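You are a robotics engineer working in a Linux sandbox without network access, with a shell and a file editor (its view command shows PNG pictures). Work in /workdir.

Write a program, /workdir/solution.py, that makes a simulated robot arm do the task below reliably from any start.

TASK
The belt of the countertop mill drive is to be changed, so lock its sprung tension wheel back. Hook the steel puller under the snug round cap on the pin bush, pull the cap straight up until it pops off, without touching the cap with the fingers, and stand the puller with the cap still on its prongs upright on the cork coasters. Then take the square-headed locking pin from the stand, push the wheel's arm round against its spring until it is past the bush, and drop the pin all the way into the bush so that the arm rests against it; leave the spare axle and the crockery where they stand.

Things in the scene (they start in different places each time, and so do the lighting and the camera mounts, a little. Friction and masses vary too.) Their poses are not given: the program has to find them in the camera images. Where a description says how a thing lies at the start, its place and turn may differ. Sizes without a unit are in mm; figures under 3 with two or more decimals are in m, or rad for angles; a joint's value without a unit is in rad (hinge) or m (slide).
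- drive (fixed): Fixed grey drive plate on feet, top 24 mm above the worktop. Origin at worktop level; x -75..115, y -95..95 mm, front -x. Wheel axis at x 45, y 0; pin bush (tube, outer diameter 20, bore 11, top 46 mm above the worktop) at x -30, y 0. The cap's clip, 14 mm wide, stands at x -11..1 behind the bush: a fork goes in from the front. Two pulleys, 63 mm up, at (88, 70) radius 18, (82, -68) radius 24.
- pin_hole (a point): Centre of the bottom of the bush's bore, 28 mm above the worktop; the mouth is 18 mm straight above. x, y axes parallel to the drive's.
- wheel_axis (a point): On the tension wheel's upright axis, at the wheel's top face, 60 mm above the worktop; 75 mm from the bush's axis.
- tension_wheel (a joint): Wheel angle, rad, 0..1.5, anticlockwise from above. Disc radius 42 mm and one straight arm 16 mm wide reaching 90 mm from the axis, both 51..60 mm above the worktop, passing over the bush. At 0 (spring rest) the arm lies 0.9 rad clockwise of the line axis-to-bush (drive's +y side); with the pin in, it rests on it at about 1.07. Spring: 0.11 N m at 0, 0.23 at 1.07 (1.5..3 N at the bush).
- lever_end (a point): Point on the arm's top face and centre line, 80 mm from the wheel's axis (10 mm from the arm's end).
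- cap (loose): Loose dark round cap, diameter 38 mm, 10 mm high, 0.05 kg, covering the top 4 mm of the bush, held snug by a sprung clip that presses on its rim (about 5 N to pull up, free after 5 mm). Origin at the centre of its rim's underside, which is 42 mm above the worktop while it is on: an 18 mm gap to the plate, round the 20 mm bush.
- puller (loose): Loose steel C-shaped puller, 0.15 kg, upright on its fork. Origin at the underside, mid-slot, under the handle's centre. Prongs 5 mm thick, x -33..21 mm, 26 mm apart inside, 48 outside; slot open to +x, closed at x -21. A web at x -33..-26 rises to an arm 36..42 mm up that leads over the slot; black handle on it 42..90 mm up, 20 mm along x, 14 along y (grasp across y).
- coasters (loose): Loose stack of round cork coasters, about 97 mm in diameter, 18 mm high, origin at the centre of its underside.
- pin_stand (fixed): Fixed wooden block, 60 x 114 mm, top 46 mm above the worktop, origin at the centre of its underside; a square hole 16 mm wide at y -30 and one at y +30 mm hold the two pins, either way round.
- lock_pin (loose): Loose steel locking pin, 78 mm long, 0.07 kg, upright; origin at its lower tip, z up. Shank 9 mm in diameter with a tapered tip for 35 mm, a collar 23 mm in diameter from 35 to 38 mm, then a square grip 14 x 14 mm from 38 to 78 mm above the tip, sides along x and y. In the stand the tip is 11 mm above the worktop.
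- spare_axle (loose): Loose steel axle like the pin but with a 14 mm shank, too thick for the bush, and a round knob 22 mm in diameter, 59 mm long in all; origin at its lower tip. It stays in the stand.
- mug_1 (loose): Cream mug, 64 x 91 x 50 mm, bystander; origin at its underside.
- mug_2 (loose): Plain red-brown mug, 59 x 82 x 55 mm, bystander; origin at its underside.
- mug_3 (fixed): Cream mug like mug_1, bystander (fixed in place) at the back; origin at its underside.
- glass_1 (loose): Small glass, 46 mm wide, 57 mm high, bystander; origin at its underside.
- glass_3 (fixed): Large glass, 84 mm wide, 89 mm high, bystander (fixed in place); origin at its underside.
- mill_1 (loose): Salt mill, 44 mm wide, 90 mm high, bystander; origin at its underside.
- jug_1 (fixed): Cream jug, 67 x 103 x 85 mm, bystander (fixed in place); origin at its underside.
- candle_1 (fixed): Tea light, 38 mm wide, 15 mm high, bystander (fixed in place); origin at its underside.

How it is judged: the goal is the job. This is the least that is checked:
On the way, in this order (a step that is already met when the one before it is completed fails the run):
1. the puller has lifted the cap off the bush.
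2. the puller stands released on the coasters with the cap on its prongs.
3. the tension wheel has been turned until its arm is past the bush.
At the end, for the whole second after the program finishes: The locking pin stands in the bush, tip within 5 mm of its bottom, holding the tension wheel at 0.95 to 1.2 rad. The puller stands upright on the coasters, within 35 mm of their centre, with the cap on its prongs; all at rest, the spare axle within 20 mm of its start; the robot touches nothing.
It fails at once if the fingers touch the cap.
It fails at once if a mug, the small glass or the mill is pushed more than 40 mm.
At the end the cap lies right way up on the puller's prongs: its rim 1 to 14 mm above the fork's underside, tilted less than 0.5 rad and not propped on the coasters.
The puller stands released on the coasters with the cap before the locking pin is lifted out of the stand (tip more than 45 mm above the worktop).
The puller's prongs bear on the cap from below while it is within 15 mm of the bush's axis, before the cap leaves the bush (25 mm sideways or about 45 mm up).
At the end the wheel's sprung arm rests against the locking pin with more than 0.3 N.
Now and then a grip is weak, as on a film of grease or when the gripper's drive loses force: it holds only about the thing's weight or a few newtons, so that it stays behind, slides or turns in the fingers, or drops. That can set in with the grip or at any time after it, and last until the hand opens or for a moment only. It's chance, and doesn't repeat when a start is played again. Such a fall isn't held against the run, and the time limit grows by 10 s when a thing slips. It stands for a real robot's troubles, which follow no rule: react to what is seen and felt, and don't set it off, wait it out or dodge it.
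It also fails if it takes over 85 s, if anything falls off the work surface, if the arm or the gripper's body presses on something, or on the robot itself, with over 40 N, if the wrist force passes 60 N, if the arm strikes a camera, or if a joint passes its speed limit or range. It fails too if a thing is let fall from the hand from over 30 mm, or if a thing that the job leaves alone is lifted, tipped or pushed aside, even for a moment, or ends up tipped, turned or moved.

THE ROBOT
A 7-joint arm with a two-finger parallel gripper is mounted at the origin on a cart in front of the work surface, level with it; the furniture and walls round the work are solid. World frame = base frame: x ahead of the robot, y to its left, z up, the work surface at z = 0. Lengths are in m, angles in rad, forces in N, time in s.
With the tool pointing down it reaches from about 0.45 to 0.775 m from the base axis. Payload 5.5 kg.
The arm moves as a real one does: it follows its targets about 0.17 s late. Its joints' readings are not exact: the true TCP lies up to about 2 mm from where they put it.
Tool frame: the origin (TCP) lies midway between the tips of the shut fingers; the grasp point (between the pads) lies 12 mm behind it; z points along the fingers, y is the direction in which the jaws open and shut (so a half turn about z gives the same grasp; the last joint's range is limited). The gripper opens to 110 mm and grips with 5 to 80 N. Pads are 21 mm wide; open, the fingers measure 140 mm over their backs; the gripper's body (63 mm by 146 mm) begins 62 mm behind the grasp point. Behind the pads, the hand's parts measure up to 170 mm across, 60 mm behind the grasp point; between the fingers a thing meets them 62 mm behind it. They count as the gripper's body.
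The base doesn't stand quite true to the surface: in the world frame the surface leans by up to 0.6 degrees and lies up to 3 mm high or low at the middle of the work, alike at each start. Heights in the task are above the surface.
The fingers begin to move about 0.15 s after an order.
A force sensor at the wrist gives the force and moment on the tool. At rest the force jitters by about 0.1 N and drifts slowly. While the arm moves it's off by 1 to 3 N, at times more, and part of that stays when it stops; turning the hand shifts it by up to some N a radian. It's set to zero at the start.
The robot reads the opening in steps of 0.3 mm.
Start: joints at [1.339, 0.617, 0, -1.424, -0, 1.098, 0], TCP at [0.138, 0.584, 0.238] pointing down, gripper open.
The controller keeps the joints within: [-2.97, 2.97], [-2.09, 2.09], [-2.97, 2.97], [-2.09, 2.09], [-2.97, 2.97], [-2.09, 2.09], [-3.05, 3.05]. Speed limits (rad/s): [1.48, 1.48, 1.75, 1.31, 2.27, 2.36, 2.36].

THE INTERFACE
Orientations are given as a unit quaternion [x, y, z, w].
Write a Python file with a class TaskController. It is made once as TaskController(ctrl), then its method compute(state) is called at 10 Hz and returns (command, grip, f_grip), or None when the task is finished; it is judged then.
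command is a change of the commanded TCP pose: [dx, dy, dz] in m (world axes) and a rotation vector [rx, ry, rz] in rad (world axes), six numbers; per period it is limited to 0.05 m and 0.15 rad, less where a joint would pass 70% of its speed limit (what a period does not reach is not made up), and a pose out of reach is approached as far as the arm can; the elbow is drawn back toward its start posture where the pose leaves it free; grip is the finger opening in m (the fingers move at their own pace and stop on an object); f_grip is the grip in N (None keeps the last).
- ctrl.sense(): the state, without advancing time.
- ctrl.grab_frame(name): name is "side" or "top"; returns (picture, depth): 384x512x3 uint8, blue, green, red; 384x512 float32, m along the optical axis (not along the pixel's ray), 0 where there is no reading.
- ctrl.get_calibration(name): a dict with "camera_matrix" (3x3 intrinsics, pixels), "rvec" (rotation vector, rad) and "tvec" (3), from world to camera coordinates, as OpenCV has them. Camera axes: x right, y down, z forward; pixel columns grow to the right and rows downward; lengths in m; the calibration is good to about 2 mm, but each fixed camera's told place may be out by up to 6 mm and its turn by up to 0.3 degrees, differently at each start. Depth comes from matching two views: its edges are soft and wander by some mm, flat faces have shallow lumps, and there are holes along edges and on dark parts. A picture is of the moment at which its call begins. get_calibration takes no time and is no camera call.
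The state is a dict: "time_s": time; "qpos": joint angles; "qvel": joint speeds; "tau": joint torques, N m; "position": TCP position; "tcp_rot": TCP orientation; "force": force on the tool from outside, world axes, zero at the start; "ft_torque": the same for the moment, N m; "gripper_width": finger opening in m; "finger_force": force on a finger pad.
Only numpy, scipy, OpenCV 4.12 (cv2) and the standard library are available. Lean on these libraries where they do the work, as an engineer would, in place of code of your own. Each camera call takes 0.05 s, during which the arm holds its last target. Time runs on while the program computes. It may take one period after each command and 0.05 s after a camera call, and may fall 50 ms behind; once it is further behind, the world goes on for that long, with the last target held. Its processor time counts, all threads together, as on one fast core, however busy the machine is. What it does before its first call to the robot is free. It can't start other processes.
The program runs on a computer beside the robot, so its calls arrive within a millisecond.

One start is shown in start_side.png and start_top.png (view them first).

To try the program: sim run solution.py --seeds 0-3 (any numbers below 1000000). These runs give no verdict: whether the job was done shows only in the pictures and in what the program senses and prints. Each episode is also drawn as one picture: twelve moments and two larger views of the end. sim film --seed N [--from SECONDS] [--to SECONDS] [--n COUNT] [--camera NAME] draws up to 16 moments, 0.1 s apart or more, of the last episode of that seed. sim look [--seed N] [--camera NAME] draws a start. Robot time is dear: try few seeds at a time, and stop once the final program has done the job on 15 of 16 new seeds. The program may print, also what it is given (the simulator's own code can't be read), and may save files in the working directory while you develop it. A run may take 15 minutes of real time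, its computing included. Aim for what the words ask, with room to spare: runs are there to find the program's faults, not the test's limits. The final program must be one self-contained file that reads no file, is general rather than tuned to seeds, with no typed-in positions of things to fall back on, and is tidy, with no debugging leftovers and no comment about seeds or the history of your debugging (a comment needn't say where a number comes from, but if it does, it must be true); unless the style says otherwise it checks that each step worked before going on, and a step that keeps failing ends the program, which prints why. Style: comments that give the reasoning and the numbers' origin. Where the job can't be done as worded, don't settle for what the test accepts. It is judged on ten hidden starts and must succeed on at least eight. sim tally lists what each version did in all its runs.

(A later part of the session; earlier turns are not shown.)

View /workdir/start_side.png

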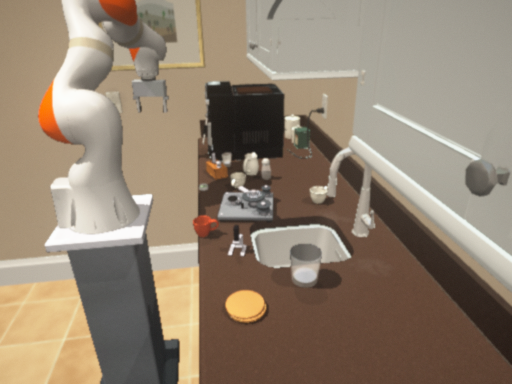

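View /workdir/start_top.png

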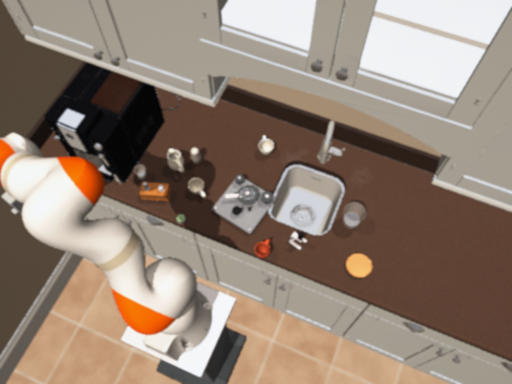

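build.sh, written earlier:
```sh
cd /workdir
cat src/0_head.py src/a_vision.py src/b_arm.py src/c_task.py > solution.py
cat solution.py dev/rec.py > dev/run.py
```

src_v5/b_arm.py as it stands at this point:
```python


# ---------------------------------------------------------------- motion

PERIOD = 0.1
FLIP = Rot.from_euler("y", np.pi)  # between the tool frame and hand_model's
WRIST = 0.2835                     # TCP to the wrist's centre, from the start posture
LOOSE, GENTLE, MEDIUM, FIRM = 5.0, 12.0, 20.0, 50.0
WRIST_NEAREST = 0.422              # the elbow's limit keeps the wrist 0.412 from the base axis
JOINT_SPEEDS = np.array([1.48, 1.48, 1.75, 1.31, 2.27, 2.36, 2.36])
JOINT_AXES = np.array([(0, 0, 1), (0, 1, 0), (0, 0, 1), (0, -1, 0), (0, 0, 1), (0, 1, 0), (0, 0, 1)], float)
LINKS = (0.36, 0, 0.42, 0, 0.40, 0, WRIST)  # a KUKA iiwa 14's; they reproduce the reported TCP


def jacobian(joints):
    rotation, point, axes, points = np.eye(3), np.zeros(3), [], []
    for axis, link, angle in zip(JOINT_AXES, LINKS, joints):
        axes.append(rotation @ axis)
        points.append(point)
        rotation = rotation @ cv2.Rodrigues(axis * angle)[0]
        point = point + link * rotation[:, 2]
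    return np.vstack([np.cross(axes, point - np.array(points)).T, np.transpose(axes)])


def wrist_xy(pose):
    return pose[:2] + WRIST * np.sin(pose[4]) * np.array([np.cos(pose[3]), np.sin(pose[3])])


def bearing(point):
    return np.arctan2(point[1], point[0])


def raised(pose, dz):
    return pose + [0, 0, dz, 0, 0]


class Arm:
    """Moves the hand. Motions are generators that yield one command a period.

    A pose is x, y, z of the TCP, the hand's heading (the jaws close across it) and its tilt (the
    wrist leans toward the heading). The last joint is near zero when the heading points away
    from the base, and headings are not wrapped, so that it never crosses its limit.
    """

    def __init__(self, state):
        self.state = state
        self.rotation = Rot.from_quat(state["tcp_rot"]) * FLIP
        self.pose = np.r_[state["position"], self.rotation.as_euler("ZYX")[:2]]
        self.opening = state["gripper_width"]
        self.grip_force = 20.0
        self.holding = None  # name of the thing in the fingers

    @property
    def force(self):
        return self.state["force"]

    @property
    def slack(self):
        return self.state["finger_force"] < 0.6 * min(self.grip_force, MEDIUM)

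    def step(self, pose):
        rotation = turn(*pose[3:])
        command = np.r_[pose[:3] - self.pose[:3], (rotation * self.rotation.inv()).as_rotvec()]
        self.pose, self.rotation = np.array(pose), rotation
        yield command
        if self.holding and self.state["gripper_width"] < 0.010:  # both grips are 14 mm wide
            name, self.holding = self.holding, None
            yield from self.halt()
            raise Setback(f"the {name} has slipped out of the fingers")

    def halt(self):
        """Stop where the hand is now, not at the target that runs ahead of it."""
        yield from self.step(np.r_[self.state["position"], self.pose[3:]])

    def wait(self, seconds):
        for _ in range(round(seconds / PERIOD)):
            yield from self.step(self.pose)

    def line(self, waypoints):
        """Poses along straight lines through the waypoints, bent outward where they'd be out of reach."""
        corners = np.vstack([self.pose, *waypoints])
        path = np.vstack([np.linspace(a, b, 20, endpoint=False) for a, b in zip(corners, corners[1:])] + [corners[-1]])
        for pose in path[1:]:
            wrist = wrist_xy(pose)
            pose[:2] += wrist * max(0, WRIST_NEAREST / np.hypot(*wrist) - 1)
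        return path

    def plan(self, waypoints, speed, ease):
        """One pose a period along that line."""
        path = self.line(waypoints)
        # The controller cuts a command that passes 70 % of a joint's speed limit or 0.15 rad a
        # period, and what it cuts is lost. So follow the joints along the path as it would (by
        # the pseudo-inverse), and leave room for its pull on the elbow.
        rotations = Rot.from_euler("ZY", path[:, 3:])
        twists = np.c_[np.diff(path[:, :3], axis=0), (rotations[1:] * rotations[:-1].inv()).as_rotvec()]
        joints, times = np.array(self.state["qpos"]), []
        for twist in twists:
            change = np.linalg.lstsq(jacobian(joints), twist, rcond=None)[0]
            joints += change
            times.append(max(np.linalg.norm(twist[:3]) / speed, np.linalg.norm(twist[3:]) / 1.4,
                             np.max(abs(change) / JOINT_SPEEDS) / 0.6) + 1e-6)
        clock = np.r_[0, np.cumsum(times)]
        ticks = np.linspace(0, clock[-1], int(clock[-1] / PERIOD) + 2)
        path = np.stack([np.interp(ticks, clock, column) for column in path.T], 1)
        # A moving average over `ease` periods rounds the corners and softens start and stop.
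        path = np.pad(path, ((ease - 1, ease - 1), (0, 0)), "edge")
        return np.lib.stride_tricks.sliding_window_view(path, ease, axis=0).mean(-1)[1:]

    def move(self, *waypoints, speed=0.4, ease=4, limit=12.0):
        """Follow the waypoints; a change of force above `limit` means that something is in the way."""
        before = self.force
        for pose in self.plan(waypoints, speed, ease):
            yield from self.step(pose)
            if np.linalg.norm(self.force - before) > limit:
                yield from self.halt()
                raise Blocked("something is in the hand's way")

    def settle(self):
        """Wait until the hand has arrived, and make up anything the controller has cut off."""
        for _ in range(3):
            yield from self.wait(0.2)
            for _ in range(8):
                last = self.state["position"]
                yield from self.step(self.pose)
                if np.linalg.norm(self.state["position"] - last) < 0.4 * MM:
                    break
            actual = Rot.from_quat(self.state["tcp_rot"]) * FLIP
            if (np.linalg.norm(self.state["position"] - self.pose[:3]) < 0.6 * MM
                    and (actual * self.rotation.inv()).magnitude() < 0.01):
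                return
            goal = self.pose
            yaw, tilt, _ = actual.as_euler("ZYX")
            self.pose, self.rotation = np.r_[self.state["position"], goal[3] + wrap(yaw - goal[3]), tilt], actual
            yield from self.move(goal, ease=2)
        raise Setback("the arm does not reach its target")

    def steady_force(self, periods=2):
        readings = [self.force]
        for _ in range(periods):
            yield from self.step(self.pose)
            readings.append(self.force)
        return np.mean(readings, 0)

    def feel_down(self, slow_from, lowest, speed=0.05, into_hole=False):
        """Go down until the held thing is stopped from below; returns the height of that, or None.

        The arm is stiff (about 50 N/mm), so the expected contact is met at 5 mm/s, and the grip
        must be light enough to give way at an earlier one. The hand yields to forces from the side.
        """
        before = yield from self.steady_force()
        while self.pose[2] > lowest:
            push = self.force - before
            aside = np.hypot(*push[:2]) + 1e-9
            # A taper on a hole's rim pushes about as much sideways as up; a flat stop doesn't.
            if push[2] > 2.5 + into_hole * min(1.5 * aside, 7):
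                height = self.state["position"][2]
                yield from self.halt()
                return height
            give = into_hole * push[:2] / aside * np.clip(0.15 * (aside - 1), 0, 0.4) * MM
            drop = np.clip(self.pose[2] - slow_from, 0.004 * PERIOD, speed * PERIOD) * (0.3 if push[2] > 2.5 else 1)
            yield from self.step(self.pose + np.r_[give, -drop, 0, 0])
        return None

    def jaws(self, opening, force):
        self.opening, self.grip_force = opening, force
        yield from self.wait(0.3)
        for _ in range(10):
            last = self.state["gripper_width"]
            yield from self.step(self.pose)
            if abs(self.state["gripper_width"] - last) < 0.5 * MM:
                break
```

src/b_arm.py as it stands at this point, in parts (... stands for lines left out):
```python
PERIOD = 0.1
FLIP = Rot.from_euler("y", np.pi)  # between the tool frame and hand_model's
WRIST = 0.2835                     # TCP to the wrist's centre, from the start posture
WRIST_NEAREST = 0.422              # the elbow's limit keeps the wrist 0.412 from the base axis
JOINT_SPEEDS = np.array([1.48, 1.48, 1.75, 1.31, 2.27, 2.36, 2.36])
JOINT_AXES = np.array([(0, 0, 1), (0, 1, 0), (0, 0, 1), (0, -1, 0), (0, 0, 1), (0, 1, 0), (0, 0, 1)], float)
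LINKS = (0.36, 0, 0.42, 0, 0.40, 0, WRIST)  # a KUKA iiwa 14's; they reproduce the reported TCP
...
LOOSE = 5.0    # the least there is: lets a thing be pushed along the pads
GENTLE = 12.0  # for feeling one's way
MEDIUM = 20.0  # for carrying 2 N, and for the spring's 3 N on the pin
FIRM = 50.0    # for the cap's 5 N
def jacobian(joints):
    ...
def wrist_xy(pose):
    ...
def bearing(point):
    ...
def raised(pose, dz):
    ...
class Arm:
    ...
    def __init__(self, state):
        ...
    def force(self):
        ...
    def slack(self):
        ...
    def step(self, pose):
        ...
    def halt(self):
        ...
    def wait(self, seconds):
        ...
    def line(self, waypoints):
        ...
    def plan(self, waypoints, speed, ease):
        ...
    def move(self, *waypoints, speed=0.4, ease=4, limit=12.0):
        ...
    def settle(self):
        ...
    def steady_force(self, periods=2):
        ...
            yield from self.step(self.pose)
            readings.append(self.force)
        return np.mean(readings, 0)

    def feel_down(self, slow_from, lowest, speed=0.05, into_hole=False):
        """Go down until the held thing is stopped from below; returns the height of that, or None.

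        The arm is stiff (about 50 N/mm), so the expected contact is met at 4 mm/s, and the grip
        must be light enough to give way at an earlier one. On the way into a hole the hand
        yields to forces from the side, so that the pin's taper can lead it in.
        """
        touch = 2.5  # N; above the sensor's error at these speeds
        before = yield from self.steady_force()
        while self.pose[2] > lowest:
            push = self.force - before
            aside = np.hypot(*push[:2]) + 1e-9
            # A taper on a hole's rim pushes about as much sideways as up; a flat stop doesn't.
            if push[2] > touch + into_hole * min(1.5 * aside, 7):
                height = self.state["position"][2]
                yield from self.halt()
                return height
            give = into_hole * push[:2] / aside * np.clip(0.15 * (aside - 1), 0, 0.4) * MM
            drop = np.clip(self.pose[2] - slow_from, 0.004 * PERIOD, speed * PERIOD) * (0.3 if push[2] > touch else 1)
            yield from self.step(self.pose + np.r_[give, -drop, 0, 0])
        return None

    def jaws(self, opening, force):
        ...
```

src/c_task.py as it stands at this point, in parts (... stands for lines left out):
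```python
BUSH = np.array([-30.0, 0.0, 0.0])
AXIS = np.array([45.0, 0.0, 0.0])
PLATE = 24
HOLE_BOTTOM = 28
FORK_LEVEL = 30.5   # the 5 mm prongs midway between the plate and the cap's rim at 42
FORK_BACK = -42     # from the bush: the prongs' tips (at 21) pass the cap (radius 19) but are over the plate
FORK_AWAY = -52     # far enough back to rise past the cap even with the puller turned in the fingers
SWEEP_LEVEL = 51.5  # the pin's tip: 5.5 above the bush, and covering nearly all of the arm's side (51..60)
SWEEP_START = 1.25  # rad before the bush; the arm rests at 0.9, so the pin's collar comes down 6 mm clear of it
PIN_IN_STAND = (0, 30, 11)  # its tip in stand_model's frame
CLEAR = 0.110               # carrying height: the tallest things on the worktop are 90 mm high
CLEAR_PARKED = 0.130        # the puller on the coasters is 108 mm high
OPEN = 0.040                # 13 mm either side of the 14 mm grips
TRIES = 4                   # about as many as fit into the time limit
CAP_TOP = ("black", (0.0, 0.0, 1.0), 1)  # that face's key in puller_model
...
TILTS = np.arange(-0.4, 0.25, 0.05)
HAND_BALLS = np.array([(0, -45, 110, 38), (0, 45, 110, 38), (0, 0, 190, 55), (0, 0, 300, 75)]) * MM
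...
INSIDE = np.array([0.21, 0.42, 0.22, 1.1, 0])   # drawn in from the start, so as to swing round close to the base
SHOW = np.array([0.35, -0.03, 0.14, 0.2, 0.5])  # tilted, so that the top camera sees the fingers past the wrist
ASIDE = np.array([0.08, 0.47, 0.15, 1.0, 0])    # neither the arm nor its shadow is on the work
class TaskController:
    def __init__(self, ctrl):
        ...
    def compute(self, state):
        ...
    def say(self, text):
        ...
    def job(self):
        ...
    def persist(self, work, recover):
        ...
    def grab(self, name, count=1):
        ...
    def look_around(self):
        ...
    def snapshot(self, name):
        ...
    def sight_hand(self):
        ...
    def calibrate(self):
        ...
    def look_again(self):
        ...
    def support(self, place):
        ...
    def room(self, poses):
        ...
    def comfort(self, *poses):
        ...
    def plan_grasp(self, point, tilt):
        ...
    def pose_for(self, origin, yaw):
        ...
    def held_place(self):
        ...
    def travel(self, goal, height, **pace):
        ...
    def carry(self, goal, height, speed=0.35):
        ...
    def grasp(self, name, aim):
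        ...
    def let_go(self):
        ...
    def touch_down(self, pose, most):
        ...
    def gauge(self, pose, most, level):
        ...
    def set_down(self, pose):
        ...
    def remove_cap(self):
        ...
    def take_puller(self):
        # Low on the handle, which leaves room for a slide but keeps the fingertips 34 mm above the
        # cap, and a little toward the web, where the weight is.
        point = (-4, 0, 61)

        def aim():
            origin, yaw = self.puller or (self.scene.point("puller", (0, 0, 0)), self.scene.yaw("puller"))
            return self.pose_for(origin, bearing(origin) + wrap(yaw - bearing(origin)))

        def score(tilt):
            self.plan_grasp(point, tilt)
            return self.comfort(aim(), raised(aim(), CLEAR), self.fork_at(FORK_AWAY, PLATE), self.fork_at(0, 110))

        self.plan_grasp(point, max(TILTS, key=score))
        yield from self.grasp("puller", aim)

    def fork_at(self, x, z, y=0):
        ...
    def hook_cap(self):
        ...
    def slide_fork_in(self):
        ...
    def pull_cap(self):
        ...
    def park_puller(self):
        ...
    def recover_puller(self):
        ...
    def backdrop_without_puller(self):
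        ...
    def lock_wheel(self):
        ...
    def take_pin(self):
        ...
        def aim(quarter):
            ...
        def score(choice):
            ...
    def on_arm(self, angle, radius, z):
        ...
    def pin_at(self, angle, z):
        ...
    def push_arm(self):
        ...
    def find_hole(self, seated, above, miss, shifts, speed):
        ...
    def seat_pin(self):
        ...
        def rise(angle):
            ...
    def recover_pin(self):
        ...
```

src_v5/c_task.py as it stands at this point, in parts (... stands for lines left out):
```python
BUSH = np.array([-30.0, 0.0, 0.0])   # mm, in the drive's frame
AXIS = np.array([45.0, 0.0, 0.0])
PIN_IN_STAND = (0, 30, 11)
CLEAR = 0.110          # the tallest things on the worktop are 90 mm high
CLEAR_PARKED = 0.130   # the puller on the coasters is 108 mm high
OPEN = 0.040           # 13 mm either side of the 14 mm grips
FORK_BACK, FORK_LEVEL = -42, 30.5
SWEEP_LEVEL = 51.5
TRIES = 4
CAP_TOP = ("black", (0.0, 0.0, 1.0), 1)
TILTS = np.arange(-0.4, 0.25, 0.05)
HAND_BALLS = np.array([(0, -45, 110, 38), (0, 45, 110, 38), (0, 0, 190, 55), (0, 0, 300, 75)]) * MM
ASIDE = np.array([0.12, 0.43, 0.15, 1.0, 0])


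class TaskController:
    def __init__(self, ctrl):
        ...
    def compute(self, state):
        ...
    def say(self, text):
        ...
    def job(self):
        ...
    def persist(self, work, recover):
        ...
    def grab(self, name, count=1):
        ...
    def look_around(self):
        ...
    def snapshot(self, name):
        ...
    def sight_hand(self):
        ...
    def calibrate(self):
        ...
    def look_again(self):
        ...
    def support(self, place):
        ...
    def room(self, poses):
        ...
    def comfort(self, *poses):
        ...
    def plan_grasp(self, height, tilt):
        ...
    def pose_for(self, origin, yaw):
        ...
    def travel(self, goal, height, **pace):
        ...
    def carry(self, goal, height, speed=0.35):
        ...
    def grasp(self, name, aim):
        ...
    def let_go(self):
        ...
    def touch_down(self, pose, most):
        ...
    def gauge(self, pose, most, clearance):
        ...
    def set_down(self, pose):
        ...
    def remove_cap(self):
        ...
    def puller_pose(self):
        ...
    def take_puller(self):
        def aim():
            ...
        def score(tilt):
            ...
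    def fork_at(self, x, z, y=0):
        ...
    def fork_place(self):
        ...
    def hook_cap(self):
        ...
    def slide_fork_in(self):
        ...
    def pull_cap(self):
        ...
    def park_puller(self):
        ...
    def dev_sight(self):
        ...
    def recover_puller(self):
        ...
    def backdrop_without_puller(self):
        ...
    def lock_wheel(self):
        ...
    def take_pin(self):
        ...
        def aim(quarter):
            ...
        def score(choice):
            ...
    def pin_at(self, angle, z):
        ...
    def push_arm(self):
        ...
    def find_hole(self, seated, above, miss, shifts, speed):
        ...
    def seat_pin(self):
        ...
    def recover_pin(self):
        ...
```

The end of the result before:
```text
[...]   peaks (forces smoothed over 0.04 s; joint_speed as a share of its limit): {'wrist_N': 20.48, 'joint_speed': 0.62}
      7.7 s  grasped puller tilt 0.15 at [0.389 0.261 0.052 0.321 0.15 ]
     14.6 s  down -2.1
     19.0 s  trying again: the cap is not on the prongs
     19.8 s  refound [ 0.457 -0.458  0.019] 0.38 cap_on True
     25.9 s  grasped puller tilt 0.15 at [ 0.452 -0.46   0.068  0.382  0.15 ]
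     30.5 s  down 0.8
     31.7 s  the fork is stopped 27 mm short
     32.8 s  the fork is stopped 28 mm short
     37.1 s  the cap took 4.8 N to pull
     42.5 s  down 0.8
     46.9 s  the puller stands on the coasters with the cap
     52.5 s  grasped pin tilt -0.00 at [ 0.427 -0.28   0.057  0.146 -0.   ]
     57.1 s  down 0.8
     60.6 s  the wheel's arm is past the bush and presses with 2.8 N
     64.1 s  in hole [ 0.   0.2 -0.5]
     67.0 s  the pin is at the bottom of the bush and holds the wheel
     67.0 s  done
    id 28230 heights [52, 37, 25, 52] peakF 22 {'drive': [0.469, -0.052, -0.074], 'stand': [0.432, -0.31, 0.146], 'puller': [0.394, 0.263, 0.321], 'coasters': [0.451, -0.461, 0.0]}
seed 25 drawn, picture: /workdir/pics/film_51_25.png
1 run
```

```bash
cd /workdir; sim film --seed 24 --from 11.2 --to 13.1 --n 8 --camera side; cat dev/lg.py
```

```text
picture: /workdir/pics/part_2_24.png
import pickle,sys,numpy as np
np.set_printoptions(precision=2,suppress=True,linewidth=190,floatmode='fixed',sign=' ')
d=pickle.load(open(f'data/r{sys.argv[1]}.pkl','rb'))
for a,b in zip(sys.argv[2::2],sys.argv[3::2]):
  for st,p,g in d['log']:
    if float(a)<=st['time_s']<=float(b): print('%.2f'%st['time_s'],st['position']*1e3,'cz %.1f'%(p[2]*1e3),'F',st['force'],'T',st['ft_torque']*100,'w %.1f ff %.1f g %d'%(st['gripper_width']*1e3,st['finger_force'],g))
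  print()
```

View /workdir/pics/part_2_24.png

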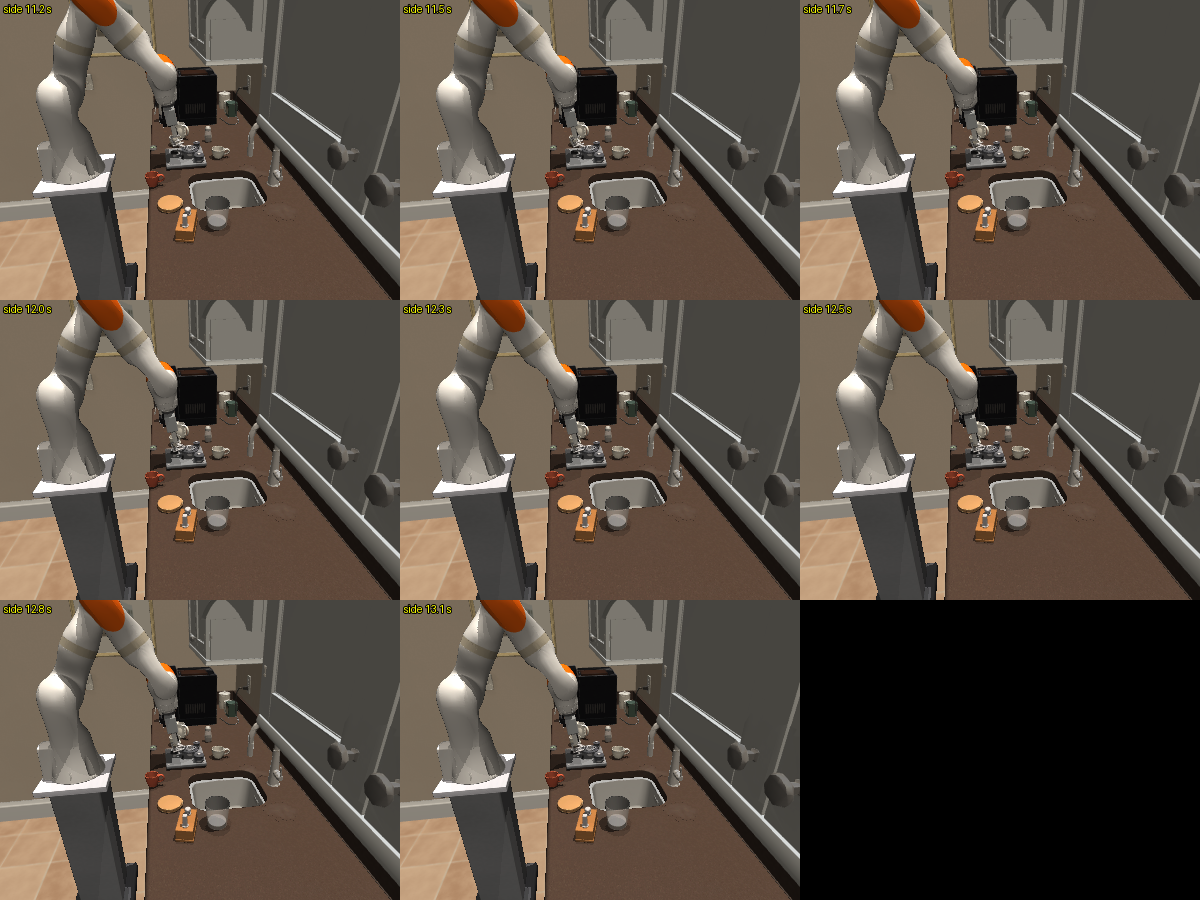

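```bash
cd /workdir
cat dev/runB.py > dev/runB2.py; cat >> dev/runB2.py <<'EOF'
_B3 = TaskController
class TaskController(_B3):
    def compute(s, st):
        r = super().compute(st)
        if st['time_s'] > 11.3: print('%.1f' % st['time_s'], (s.held_place() - BUSH).round(1), (st['position'] * 1e3).round(1), st['force'].round(1), round(st['gripper_width'] * 1e3, 1), round(st['finger_force']))
        return r if st['time_s'] < 14 else None
EOF
sim run dev/runB2.py --seeds 24 | cut -c1-200
```

```text
seed 24: stopped at 13.26 s: the force at the wrist passed 60 N (13.26 s, 0.63 s of it while the program computed)
  peaks (forces smoothed over 0.04 s; joint_speed as a share of its limit): {'wrist_N': 66.98, 'joint_speed': 0.63}
  printed:
      8.6 s  grasped puller tilt 0.10 at [ 0.427  0.331  0.05  -1.544  0.1  ]
      8.6 s  INJECT turn
    11.4 [10.   2.7 85.3] [463.6  24.3 139.4] [ 0.2  0.5 -1.4] 14.0 12
    11.5 [10.   2.7 80.3] [463.7  24.3 138.9] [ 0.1  0.3 -0.7] 14.0 12
    11.6 [10.   2.7 75.3] [463.7  24.3 136.2] [-0.   0.3 -1. ] 14.0 12
    11.7 [10.   2.7 70.3] [463.7  24.2 132. ] [ 0.1  0.2 -1.4] 14.0 12
    11.8 [10.   2.7 65.3] [463.7  24.3 127.3] [ 0.1  0.  -2.4] 14.0 12
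    11.9 [10.   2.7 60.3] [463.7  24.3 122.4] [ 0.3  0.2 -1.8] 14.0 12
    12.0 [10.   2.7 55.3] [463.6  24.3 117.4] [-0.2  0.  -1.9] 14.0 12
    12.1 [10.   2.7 50.3] [463.6  24.3 112.4] [-0.2  0.2 -1.6] 14.0 12
    12.2 [10.   2.7 45.3] [463.7  24.3 107.4] [ 0.1  0.1 -1.8] 14.0 12
    12.3 [10.2  2.7 53.4] [463.8  24.3 102.5] [ 3.   3.3 20.4] 14.0 12
     12.4 s  trying again: the puller has met something too early
    12.4 [10.2  2.7 53.4] [464.9  24.6  99.3] [ 4.   3.1 21.7] 14.0 12
    12.5 [10.2  2.7 53.4] [464.   24.4 100.2] [-0.7  0.2 -2.1] 14.0 12
    12.6 [10.2  2.7 53.4] [463.7  24.3 101.5] [ 0.3  0.2 -1.4] 14.0 12
    12.7 [10.2  2.7 53.4] [463.8  24.3 102.1] [-0.3  0.1 -1.6] 14.0 12
    12.8 [10.2  2.7 53.4] [463.8  24.3 102.3] [ 0.1  0.3 -1.9] 14.0 12
    12.9 [10.2  2.7 53.4] [463.8  24.3 102.4] [ 0.1  0.3 -1.6] 14.0 12
    13.0 [10.2  2.7 48.4] [463.8  24.3 102.4] [ 0.3  0.2 -1.8] 14.0 12
    13.1 [10.2  2.7 43.4] [463.8  24.2 102. ] [-0.   0.2 -1. ] 14.0 12
    13.2 [10.3  2.7 50.3] [463.9  24.3  99.4] [ 0.9  0.7 15.3] 14.0 12
seed 24 drawn, picture: /workdir/pics/film_52_24.png
1 run
```

```bash
cd /workdir
python3 - <<'EOF'
p='src/b_arm.py'; s=open(p).read()
s=s.replace("lowest, speed=0.05, into_hole","lowest, speed=0.035, into_hole")
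s=s.replace('''        The arm is stiff (about 50 N/mm), so the expected contact is met at 4 mm/s, and the grip
        must be light enough to give way at an earlier one. On the way into a hole the hand
        yields to forces from the side, so that the pin's taper can lead it in.
''','''        The arm is stiff (about 50 N/mm), so the expected contact is met at 4 mm/s. At an earlier
        one the hand overruns by up to 6 mm: the grip must be light and have that much room to
        slide. On the way into a hole the hand yields to forces from the side, so that the pin's
        taper can lead it in.
''')
open(p,'w').write(s)
p='src/c_task.py'; s=open(p).read()
s=s.replace('''        # Low on the handle, which leaves room for a slide but keeps the fingertips 34 mm above the
        # cap, and a little toward the web, where the weight is.
        point = (-4, 0, 61)''','''        # The fingertips 11 mm above the puller's arm, which leaves room to slide either way, and a
        # little toward the web, where the weight is.
        point = (-4, 0, 65)''')
s=s.replace("np.arange(-0.4, 0.25, 0.05)","np.linspace(-0.4, 0.3, 15)")
open(p,'w').write(s)
EOF
sh dev/build.sh
cat > dev/injB.py <<'EOF'
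_B2 = TaskController
class TaskController(_B2):
    done = ()
    def grasp(s, name, aim):
        if name in s.done: return (yield from super().grasp(name, aim))
        s.done += (name,)
        point, d = {'puller': ((-4, 0, 65), 0.25), 'pin': ((0, 0, 57), -0.12)}[name]
        t = s.tilt; s.plan_grasp(point, t + d)
        yield from super().grasp(name, aim)
        s.plan_grasp(point, t); s.home = aim(); s.say('INJECT turn')
EOF
cat dev/run.py dev/injB.py > dev/runB.py
sim run dev/runB.py --seeds 24 | cut -c1-260 | grep -v -e printed
```

```text
seed 24: ran (81.34 s, 1.04 s of it while the program computed)
  peaks (forces smoothed over 0.04 s; joint_speed as a share of its limit): {'wrist_N': 34.03, 'joint_speed': 0.62}
      8.6 s  grasped puller tilt 0.35 at [ 0.427  0.334  0.054 -1.544  0.35 ]
      8.6 s  INJECT turn
     12.9 s  the puller has slid 16 mm; pressing it back
     15.2 s  down 4.7
     16.1 s  the fork is stopped 34 mm short
     17.1 s  the fork is stopped 39 mm short
     18.4 s  the fork is stopped 38 mm short
     18.4 s  trying again: the fork does not go round the bush
     23.8 s  down 2.6
     26.9 s  refound [0.429 0.292 0.001] -1.45 cap_on True
     31.8 s  grasped puller tilt 0.10 at [ 0.429  0.298  0.054 -1.448  0.1  ]
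     37.8 s  down -2.0
     41.8 s  the cap took 5.3 N to pull
     47.8 s  down -0.9
     51.6 s  the puller stands on the coasters with the cap
     58.2 s  grasped pin tilt -0.12 at [ 0.462 -0.513  0.057 -0.243 -0.12 ]
     58.2 s  INJECT turn
     63.7 s  down 3.3
     67.2 s  the wheel's arm is past the bush and presses with 2.5 N
     68.4 s  the pin is stopped 17 mm short
     70.2 s  the pin is stopped 16 mm short
     74.9 s  in hole [-7.   0.1 -2.4]
     77.6 s  trying again: the wheel's arm has sprung back
     78.3 s  trying again: the pin is not in the stand
     79.1 s  trying again: the pin is not in the stand
     79.8 s  giving up: the pin is not in the stand
    id 26628 heights [30, 43, 49, 50, 49, 75, 48, 75, 45, 75] peakF 34 {'drive': [0.485, 0.022, 0.005], 'stand': [0.468, -0.484, 2.899], 'puller': [0.427, 0.325, -1.544], 'coasters': [0.418, -0.339, 0.0]}
seed 24 drawn, picture: /workdir/pics/film_53_24.png
1 run
```

View /workdir/pics/film_53_24.png

```bash
cd /workdir; python3 dev/lg.py 26628 12.4 16.3 67 76.2
```

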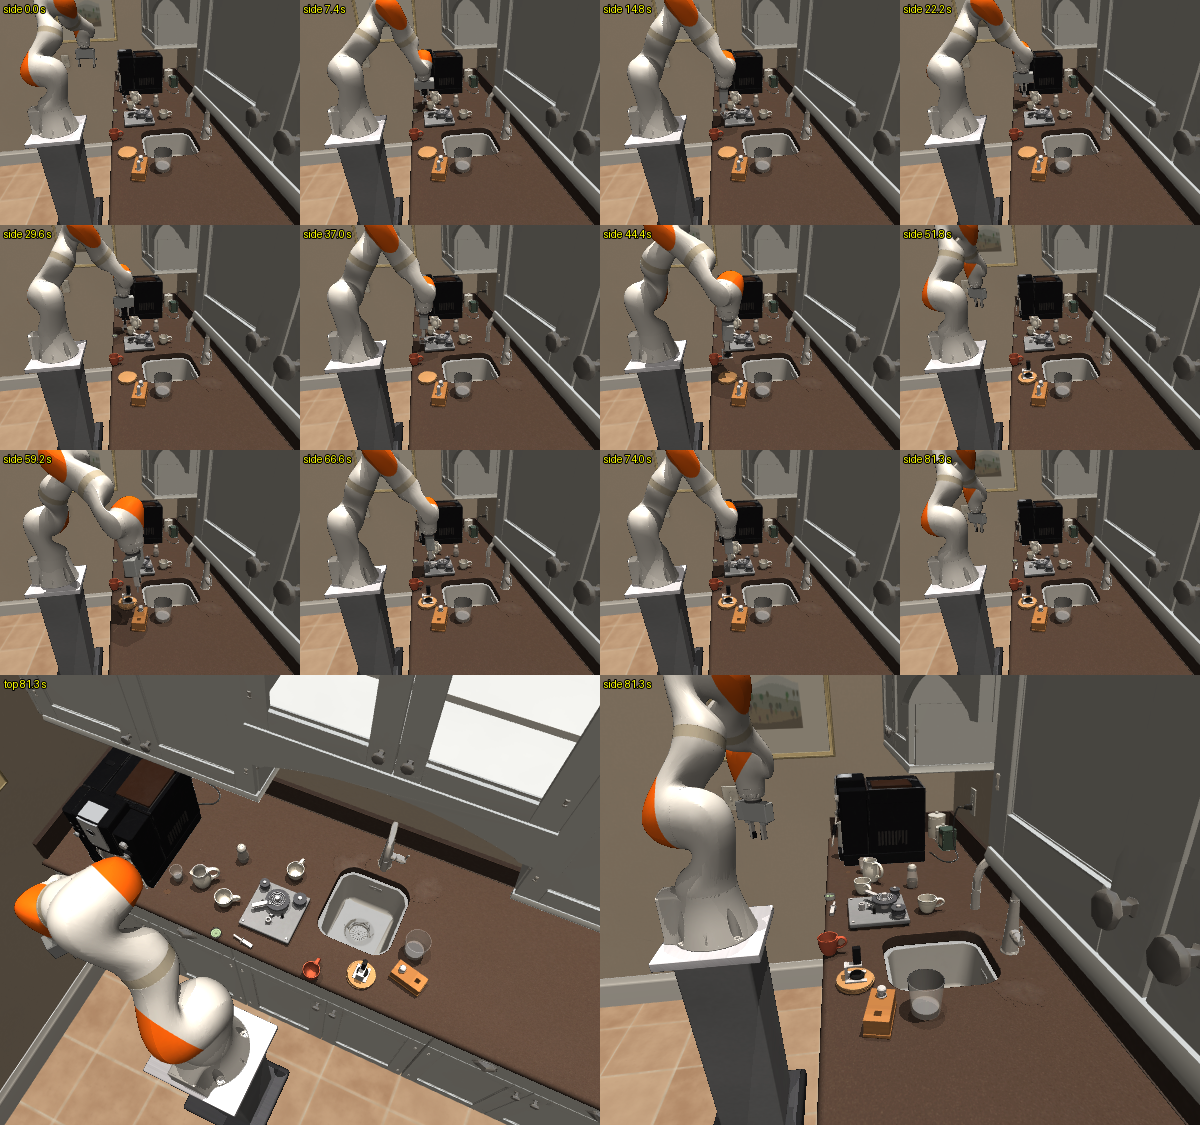

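```text
12.45 [ 408.58   21.29  106.89] cz 101.2 F [-0.29  0.12 -1.73] T [ -0.40 -16.83   0.63] w 14.0 ff 12.0 g 12
12.55 [ 408.56   21.28  103.38] cz 97.7 F [ 0.48  0.04 -2.41] T [ -0.48 -17.37   1.56] w 14.0 ff 12.0 g 12
12.65 [ 408.53   21.29   99.86] cz 94.2 F [-0.31  0.31 -1.05] T [ -0.62 -17.36   0.34] w 14.0 ff 12.0 g 12
12.75 [ 408.53   21.34   96.36] cz 90.7 F [-0.01 -0.12 -1.68] T [ -1.76 -15.54  -0.04] w 14.0 ff 12.0 g 12
12.85 [ 408.14   21.27   92.98] cz 87.2 F [-11.14   0.97  17.94] T [ 12.70 219.88  -0.37] w 14.0 ff 12.0 g 12
12.95 [ 407.58   21.32   90.33] cz 93.0 F [-12.81   1.35  16.87] T [ 23.50 246.65  -0.74] w 14.0 ff 12.0 g 12
13.05 [ 407.95   21.30   91.20] cz 93.0 F [ 0.36 -0.12 -0.51] T [-12.32 -16.60  -0.78] w 14.0 ff 5.0 g 5
13.15 [ 408.14   21.23   92.31] cz 93.0 F [-0.39 -0.00 -1.15] T [ -3.14 -14.46  -0.01] w 14.0 ff 5.0 g 5
13.25 [ 408.15   21.25   92.66] cz 92.1 F [-0.21  0.05 -1.31] T [ -0.96 -16.84  -0.50] w 14.0 ff 5.0 g 5
13.35 [ 408.18   21.22   92.25] cz 90.3 F [-0.08 -0.23 -0.79] T [ -3.04 -17.37  -0.09] w 14.0 ff 5.0 g 5
13.45 [ 408.15   21.23   91.07] cz 88.4 F [-2.68 -0.32  4.81] T [-3.79 42.87 -0.07] w 14.0 ff 5.0 g 5
13.55 [ 407.84   21.25   89.46] cz 86.6 F [-6.60  0.44  7.13] T [   7.80  116.68    0.49] w 14.0 ff 5.0 g 5
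13.65 [ 407.81   21.26   87.72] cz 84.8 F [-6.49  0.67  7.04] T [   8.03  122.31    0.64] w 14.0 ff 5.0 g 5
13.75 [ 407.80   21.28   85.93] cz 83.0 F [-8.54  0.69  9.85] T [  14.34  164.97    0.56] w 14.0 ff 7.0 g 5
13.85 [ 407.49   21.30   84.11] cz 81.2 F [-14.34   1.02  17.37] T [ 27.84 280.08  -0.21] w 14.0 ff 13.1 g 5
13.95 [ 407.14   21.30   82.38] cz 80.2 F [-17.46   1.26  20.52] T [ 15.08 347.13  -2.42] w 14.0 ff 17.1 g 5
14.05 [ 406.87   21.30   81.12] cz 80.2 F [-20.54   1.47  22.73] T [ 22.22 408.67  -4.29] w 14.0 ff 19.2 g 5
14.15 [ 406.87   21.33   80.54] cz 80.2 F [-17.68   0.56  19.61] T [   2.95  357.22    0.36] w 14.0 ff 19.5 g 5
14.25 [ 407.04   21.38   80.36] cz 80.2 F [-19.62   2.62  22.87] T [  47.48  385.74   12.89] w 14.0 ff 26.6 g 12
14.35 [ 407.01   21.42   80.32] cz 80.2 F [-20.06   3.92  24.21] T [  69.19  396.36   15.01] w 14.0 ff 26.6 g 12
14.45 [ 406.98   21.45   80.45] cz 82.2 F [-18.32   4.39  18.90] T [  79.92  367.42   14.87] w 14.0 ff 26.4 g 12
14.55 [ 407.21   21.43   81.25] cz 82.2 F [-13.75   2.95   8.36] T [  55.97  287.55    9.58] w 14.0 ff 25.1 g 12
14.65 [ 407.41   21.36   81.82] cz 82.2 F [-13.15   2.77   7.35] T [  54.90  271.48    8.44] w 14.0 ff 24.4 g 12
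14.75 [ 407.38   21.42   82.05] cz 82.2 F [-13.17   3.58   8.82] T [  67.16  271.64    9.88] w 14.0 ff 24.4 g 12
14.85 [ 407.31   21.43   82.10] cz 82.2 F [-13.12   3.66   9.00] T [  68.23  272.00    9.30] w 14.0 ff 24.4 g 12
14.95 [ 407.34   21.41   82.10] cz 81.8 F [-13.62   3.80   9.84] T [  69.76  277.28    9.77] w 14.0 ff 24.4 g 12
15.05 [ 407.34   21.46   81.92] cz 81.4 F [-14.23   4.20  12.87] T [  72.94  291.83    9.49] w 14.0 ff 24.5 g 12
15.15 [ 407.25   21.46   81.71] cz 81.9 F [-13.49   3.94  14.17] T [  69.66  271.27   11.08] w 14.0 ff 24.5 g 12
15.25 [ 407.02   21.48   82.04] cz 85.2 F [-7.06  3.11  4.80] T [  53.99  147.58    8.65] w 14.0 ff 24.3 g 12
15.35 [ 407.02   21.51   83.84] cz 88.4 F [-1.79  1.09 -2.22] T [ 23.99   2.88   2.83] w 14.0 ff 24.0 g 12
15.45 [ 407.39   21.43   86.35] cz 88.4 F [ 0.38  0.58 -1.65] T [ -1.34 -16.18   1.26] w 14.0 ff 24.0 g 12
15.55 [ 407.32   21.43   87.66] cz 88.4 F [-0.17  0.24 -1.38] T [ -0.03 -16.72   0.55] w 14.0 ff 24.0 g 12
15.65 [ 407.45   21.43   88.13] cz 88.4 F [ 0.24  0.47 -1.75] T [ -0.31 -14.81   0.35] w 14.0 ff 24.0 g 12
15.75 [ 408.45   21.44   88.28] cz 88.4 F [-0.18  0.28 -1.63] T [ -0.53 -12.96  -0.28] w 14.0 ff 24.0 g 12
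15.85 [ 410.81   21.45   88.38] cz 88.4 F [-0.06  0.46 -1.52] T [ -0.52 -14.59   0.95] w 14.0 ff 24.0 g 12
15.95 [ 413.63   21.40   88.36] cz 88.4 F [-2.35 -0.18 -0.34] T [-10.20  34.01  -1.65] w 14.0 ff 24.0 g 12
16.05 [ 416.30   21.39   88.30] cz 88.4 F [-10.41  -0.01   5.95] T [ -7.32 223.48  -4.11] w 14.0 ff 22.1 g 12
16.15 [ 418.01   21.45   88.28] cz 88.3 F [-16.06   1.08  14.56] T [ 11.09 366.89  -5.85] w 14.0 ff 21.6 g 12
16.25 [ 417.07   21.38   88.27] cz 88.4 F [-3.67 -0.27  6.16] T [-8.41 73.31 -0.78] w 14.0 ff 21.3 g 12

67.08 [ 455.37   21.42  100.65] cz 100.7 F [-0.07  2.80 -0.26] T [63.23  3.31 -0.76] w 14.0 ff 20.0 g 20
67.18 [ 455.38   21.60  100.65] cz 100.7 F [-0.17  3.04 -0.26] T [64.07  3.27 -1.07] w 14.0 ff 20.0 g 20
67.28 [ 455.38   21.57  100.64] cz 100.7 F [-0.07  2.75 -0.14] T [63.28  2.56 -1.51] w 14.0 ff 20.0 g 20
67.38 [ 455.35   21.57  100.65] cz 100.7 F [-0.35  3.00 -0.24] T [62.12  3.10 -1.98] w 14.0 ff 20.0 g 20
67.48 [ 455.38   21.62  100.61] cz 99.8 F [-0.37  2.54 -0.18] T [61.71  9.61 -2.30] w 14.0 ff 20.0 g 20
67.58 [ 455.33   21.59  100.09] cz 98.9 F [-0.39  3.01  0.22] T [65.38 10.02 -2.19] w 14.0 ff 20.0 g 20
67.68 [ 455.36   21.55   99.36] cz 98.0 F [-0.13  3.01  0.17] T [61.97 10.29 -2.05] w 14.0 ff 20.0 g 20
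67.78 [ 455.37   21.56   98.48] cz 97.1 F [-0.54  2.93 -0.01] T [64.55 10.63 -0.78] w 14.0 ff 20.0 g 20
67.88 [ 455.36   21.58   97.62] cz 96.2 F [-0.20  3.23  0.14] T [66.94 10.71 -0.29] w 14.0 ff 20.0 g 20
67.98 [ 455.32   21.60   96.70] cz 95.3 F [-0.40  3.22  0.01] T [67.37 10.29 -0.06] w 14.0 ff 20.0 g 20
68.08 [ 455.36   21.62   95.82] cz 94.4 F [-0.12  3.07  0.05] T [67.39 10.21 -0.63] w 14.0 ff 20.0 g 20
68.18 [ 455.34   21.61   94.91] cz 93.5 F [-0.53  3.02  0.09] T [66.49 10.38 -1.42] w 14.0 ff 20.0 g 20
68.28 [ 455.45   21.59   94.11] cz 92.6 F [-1.28  2.95 10.22] T [64.61 33.25 -1.05] w 14.0 ff 20.0 g 20
68.38 [ 455.61   21.61   93.62] cz 94.1 F [-2.03  2.66 18.79] T [61.49 71.42 -0.97] w 14.0 ff 20.0 g 20
68.48 [ 455.45   21.69   94.03] cz 96.6 F [-1.08  2.86  1.56] T [64.28 30.71 -1.89] w 14.0 ff 20.0 g 20
68.58 [ 455.36   21.72   95.48] cz 99.1 F [-0.14  2.92 -1.51] T [61.29 10.75 -0.91] w 14.0 ff 20.0 g 20
68.68 [ 455.49   21.72   97.55] cz 100.2 F [-0.90  2.92 -1.32] T [62.16 14.61 -0.51] w 14.0 ff 20.0 g 20
68.78 [ 456.39   21.67   99.07] cz 100.2 F [-0.92  3.47 -1.26] T [67.98 22.96 -0.86] w 14.0 ff 20.0 g 20
68.88 [ 457.90   21.65   99.75] cz 100.2 F [-0.46  3.33 -1.14] T [70.91 22.85 -0.41] w 14.0 ff 20.0 g 20
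68.98 [ 458.79   21.64  100.00] cz 100.2 F [-0.81  3.42 -1.50] T [70.18 25.12 -0.70] w 14.0 ff 20.0 g 20
69.08 [ 459.11   21.66  100.08] cz 100.2 F [-0.99  3.62 -1.02] T [69.95 26.04 -1.20] w 14.0 ff 20.0 g 20
69.18 [ 459.21   21.60  100.10] cz 100.2 F [-1.12  3.26 -1.29] T [70.91 25.52 -0.62] w 14.0 ff 20.0 g 20
69.28 [ 459.30   21.64  100.05] cz 99.3 F [-1.02  3.53 -0.05] T [ 70.67  20.47   0.18] w 14.0 ff 20.0 g 20
69.38 [ 459.38   21.59   99.60] cz 98.4 F [-0.63  3.66 -0.14] T [71.89 12.27 -1.63] w 14.0 ff 20.0 g 20
69.48 [ 459.35   21.59   98.84] cz 97.5 F [-0.48  3.14  0.02] T [66.55 11.03 -1.01] w 14.0 ff 20.0 g 20
69.58 [ 459.36   21.60   97.99] cz 96.6 F [-0.53  3.43  0.23] T [68.36 10.48 -1.26] w 14.0 ff 20.0 g 20
69.68 [ 459.37   21.62   97.11] cz 95.7 F [-0.62  3.33  0.11] T [70.74 12.72 -2.04] w 14.0 ff 20.0 g 20
69.78 [ 459.32   21.64   96.19] cz 94.8 F [-0.85  3.48 -0.28] T [70.26 11.37 -0.99] w 14.0 ff 20.0 g 20
69.88 [ 459.33   21.59   95.30] cz 93.9 F [-0.37  3.63  0.00] T [70.12 11.75 -0.26] w 14.0 ff 20.0 g 20
69.98 [ 459.36   21.62   94.41] cz 93.0 F [-0.40  3.32  0.32] T [69.57 12.48 -1.11] w 14.0 ff 20.0 g 20
70.08 [ 459.47   21.64   93.65] cz 92.1 F [-0.90  3.35 12.96] T [ 69.34  41.15   0.06] w 14.0 ff 20.0 g 20
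70.18 [ 459.60   21.65   93.15] cz 93.6 F [-1.85  3.31 17.90] T [61.09 63.45 -0.09] w 14.0 ff 20.0 g 20
70.28 [ 459.57   21.69   93.58] cz 96.6 F [ 0.19  3.48 -0.33] T [64.60 -4.29 -0.64] w 14.0 ff 20.0 g 20
70.38 [ 459.37   21.73   95.27] cz 99.5 F [-0.29  3.18 -1.69] T [65.71 11.04 -0.47] w 14.0 ff 20.0 g 20
70.48 [ 459.21   21.79   97.62] cz 100.2 F [-0.15  3.08 -1.26] T [65.50  6.88 -0.83] w 14.0 ff 20.0 g 20
70.58 [ 457.98   21.74   99.16] cz 100.2 F [-0.11  2.97 -0.80] T [64.47 -1.06 -1.98] w 14.0 ff 20.0 g 20
70.68 [ 455.79   21.65   99.84] cz 100.2 F [ 0.20  2.97 -0.34] T [63.66 -3.76 -1.03] w 14.0 ff 20.0 g 20
70.78 [ 453.34   21.61  100.04] cz 100.2 F [-0.31  2.69 -0.76] T [60.41  0.25 -0.12] w 14.0 ff 20.0 g 20
70.88 [ 452.11   21.57  100.14] cz 100.2 F [-0.09  3.11 -0.86] T [59.36  0.05 -0.79] w 14.0 ff 20.0 g 20
70.98 [ 451.61   21.53  100.16] cz 100.2 F [-0.04  2.94 -0.89] T [59.61 -0.62 -0.19] w 14.0 ff 20.0 g 20
71.08 [ 451.42   21.59  100.12] cz 100.2 F [-0.07  3.04 -0.85] T [64.02 -0.05 -1.27] w 14.0 ff 20.0 g 20
71.18 [ 451.42   21.52  100.09] cz 99.3 F [ 0.11  2.90 -0.48] T [63.47  6.66 -1.00] w 14.0 ff 20.0 g 20
71.28 [ 451.36   21.51   99.60] cz 98.4 F [-0.20  2.88 -0.23] T [63.96 10.29 -1.04] w 14.0 ff 20.0 g 20
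71.38 [ 451.37   21.56   98.85] cz 97.5 F [-0.22  3.15 -0.36] T [65.05 10.72 -1.07] w 14.0 ff 20.0 g 20
71.48 [ 451.35   21.53   97.99] cz 96.6 F [ 0.09  3.08 -0.35] T [58.66  9.77 -1.34] w 14.0 ff 20.0 g 20
71.58 [ 451.35   21.53   97.09] cz 95.7 F [-0.23  2.93 -0.10] T [61.32  9.42 -1.52] w 14.0 ff 20.0 g 20
71.68 [ 451.34   21.56   96.18] cz 94.8 F [-0.19  2.92  0.11] T [63.30  9.79 -0.06] w 14.0 ff 20.0 g 20
71.78 [ 451.35   21.57   95.32] cz 93.9 F [ 0.06  3.07 -0.03] T [63.87  9.46 -1.02] w 14.0 ff 20.0 g 20
71.88 [ 451.32   21.52   94.41] cz 93.0 F [-0.43  2.97  0.10] T [62.69  9.31 -0.61] w 14.0 ff 20.0 g 20
71.98 [ 451.30   21.55   93.49] cz 92.1 F [-0.31  3.39 -0.54] T [63.61 10.58 -0.17] w 14.0 ff 20.0 g 20
72.08 [ 451.35   21.53   92.61] cz 91.2 F [-0.58  3.18 -0.52] T [63.13 10.65 -0.62] w 14.0 ff 20.0 g 20
72.18 [ 451.33   21.54   91.71] cz 90.3 F [-1.41  3.34  1.06] T [62.82 31.79 -0.78] w 14.0 ff 20.0 g 20
72.28 [ 451.15   21.57   90.81] cz 89.4 F [-3.63  2.93  5.06] T [58.34 94.32 -0.07] w 14.0 ff 20.0 g 20
72.38 [ 450.88   21.53   89.90] cz 89.1 F [-4.30  2.71  1.14] T [  56.62  110.38    0.83] w 14.0 ff 20.0 g 20
72.48 [ 450.64   21.55   89.26] cz 88.2 F [-3.99  2.78  1.27] T [ 57.21  98.38   0.40] w 14.0 ff 20.0 g 20
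72.58 [ 450.44   21.51   88.58] cz 87.3 F [-3.05  2.86  0.68] T [57.76 74.34 -0.10] w 14.0 ff 20.0 g 20
72.68 [ 450.16   21.51   87.76] cz 86.4 F [-2.02  3.46  0.52] T [59.88 50.32 -0.23] w 14.0 ff 20.0 g 20
72.78 [ 449.90   21.53   86.90] cz 85.5 F [-1.12  3.12  0.09] T [ 61.11  32.23   0.37] w 14.0 ff 20.0 g 20
72.88 [ 449.73   21.53   86.03] cz 84.6 F [-1.25  3.05  0.16] T [58.59 25.87 -1.07] w 14.0 ff 20.0 g 20
72.98 [ 449.65   21.49   85.14] cz 83.7 F [-0.89  2.88  0.38] T [58.25 27.79 -0.89] w 14.0 ff 20.0 g 20
73.08 [ 449.55   21.52   84.22] cz 82.8 F [-1.46  2.53  0.27] T [59.03 35.58 -1.11] w 14.0 ff 20.0 g 20
73.18 [ 449.52   21.50   83.31] cz 81.9 F [-2.09  3.03  0.23] T [60.69 44.83 -0.07] w 14.0 ff 20.0 g 20
73.28 [ 449.38   21.52   82.39] cz 81.0 F [-1.90  3.31  0.59] T [ 59.08  51.44   0.10] w 14.0 ff 20.0 g 20
73.38 [ 449.32   21.49   81.53] cz 80.1 F [-1.71  3.47  0.73] T [ 59.07  51.44   0.44] w 14.0 ff 20.0 g 20
73.48 [ 449.20   21.48   80.62] cz 79.2 F [-2.17  3.14  0.47] T [ 57.63  51.17   0.74] w 14.0 ff 20.0 g 20
73.58 [ 449.04   21.50   79.76] cz 78.8 F [-2.00  3.05  0.74] T [54.48 50.38 -0.53] w 14.0 ff 20.0 g 20
73.68 [ 448.95   21.52   79.12] cz 78.4 F [-1.65  2.62  0.31] T [53.35 43.46 -0.14] w 14.0 ff 20.0 g 20
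73.78 [ 448.84   21.52   78.65] cz 78.0 F [-1.28  2.69  0.28] T [52.80 37.49 -0.39] w 14.0 ff 20.0 g 20
73.88 [ 448.73   21.53   78.22] cz 77.6 F [-1.16  2.77  0.44] T [55.25 34.35 -0.15] w 14.0 ff 20.0 g 20
73.98 [ 448.68   21.54   77.81] cz 77.2 F [-1.13  2.87  0.24] T [57.55 32.94 -1.43] w 14.0 ff 20.0 g 20
74.08 [ 448.66   21.47   77.42] cz 76.8 F [-1.44  3.12  0.49] T [58.29 35.00 -0.33] w 14.0 ff 20.0 g 20
74.18 [ 448.59   21.48   76.98] cz 76.4 F [-1.37  2.89  0.52] T [57.45 37.11 -0.09] w 14.0 ff 20.0 g 20
74.28 [ 448.54   21.51   76.60] cz 76.0 F [-1.60  3.07  0.51] T [57.86 37.72 -0.55] w 14.0 ff 20.0 g 20
74.38 [ 448.49   21.49   76.18] cz 75.6 F [-1.43  3.18  0.41] T [ 57.75  39.01   0.95] w 14.0 ff 20.0 g 20
74.48 [ 448.47   21.50   75.82] cz 75.2 F [-1.52  3.10  0.39] T [ 58.77  38.37   1.11] w 14.0 ff 20.0 g 20
74.58 [ 448.41   21.48   75.41] cz 74.8 F [-1.73  2.93  0.43] T [57.38 36.43 -0.59] w 14.0 ff 20.0 g 20
74.68 [ 448.36   21.54   75.03] cz 74.4 F [-1.49  2.88  2.84] T [56.25 38.28 -0.66] w 14.0 ff 20.0 g 20
74.78 [ 448.34   21.52   74.72] cz 74.3 F [-2.07  2.93  8.84] T [54.54 51.71 -0.28] w 14.0 ff 20.0 g 20
74.88 [ 448.33   21.54   74.60] cz 74.7 F [-2.49  2.57 11.29] T [47.66 56.63 -1.42] w 14.0 ff 20.0 g 20
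74.98 [ 448.30   21.55   74.68] cz 74.7 F [-2.19  2.05  7.86] T [ 40.60  50.26   0.33] w 14.0 ff 12.0 g 12
75.08 [ 448.36   21.55   74.74] cz 74.7 F [-0.59  2.33  2.14] T [48.57 18.70 -0.54] w 23.2 ff 1.3 g 12
75.18 [ 448.32   21.60   74.71] cz 74.7 F [ 0.10  2.50  2.18] T [48.19  1.83 -0.34] w 38.0 ff 1.3 g 12
75.28 [ 448.36   21.58   74.74] cz 74.7 F [-0.09  2.34  2.03] T [46.29 -0.93  0.06] w 39.8 ff 1.2 g 12
75.38 [ 448.38   21.63   74.76] cz 74.7 F [ 0.02  2.59  2.05] T [47.51 -0.42 -0.26] w 40.0 ff 1.2 g 12
75.48 [ 448.29   21.67   75.60] cz 84.7 F [ 0.54  2.52  0.17] T [45.70 -2.59 -0.44] w 40.0 ff 1.2 g 12
75.58 [ 448.24   21.64   81.78] cz 103.5 F [ 0.62  0.90 -0.23] T [12.33 -5.92  0.44] w 40.0 ff 0.6 g 12
75.68 [ 448.01   22.98   94.84] cz 122.3 F [ 0.26 -0.84 -0.56] T [-10.13  -1.35   1.26] w 40.0 ff 0.0 g 12
75.78 [ 446.55   29.94  111.67] cz 141.1 F [-1.20 -1.01 -0.52] T [-13.50  -1.36   0.08] w 40.0 ff 0.0 g 12
75.88 [ 442.86   45.05  129.02] cz 150.0 F [ 1.60 -2.22  0.26] T [-13.33  -5.49   0.43] w 40.0 ff 0.0 g 12
75.98 [ 435.04   68.42  141.50] cz 150.0 F [ 1.84 -1.77  1.53] T [-12.73  -4.26   0.34] w 40.0 ff 0.0 g 12
76.08 [ 423.01   99.03  147.08] cz 150.0 F [ 0.79 -0.16  0.59] T [-5.50 -3.89  0.38] w 40.0 ff 0.0 g 12
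76.18 [ 407.71  132.65  149.01] cz 150.0 F [ 1.24 -0.72 -0.31] T [-1.16 -2.60  2.04] w 40.0 ff 0.0 g 12
```

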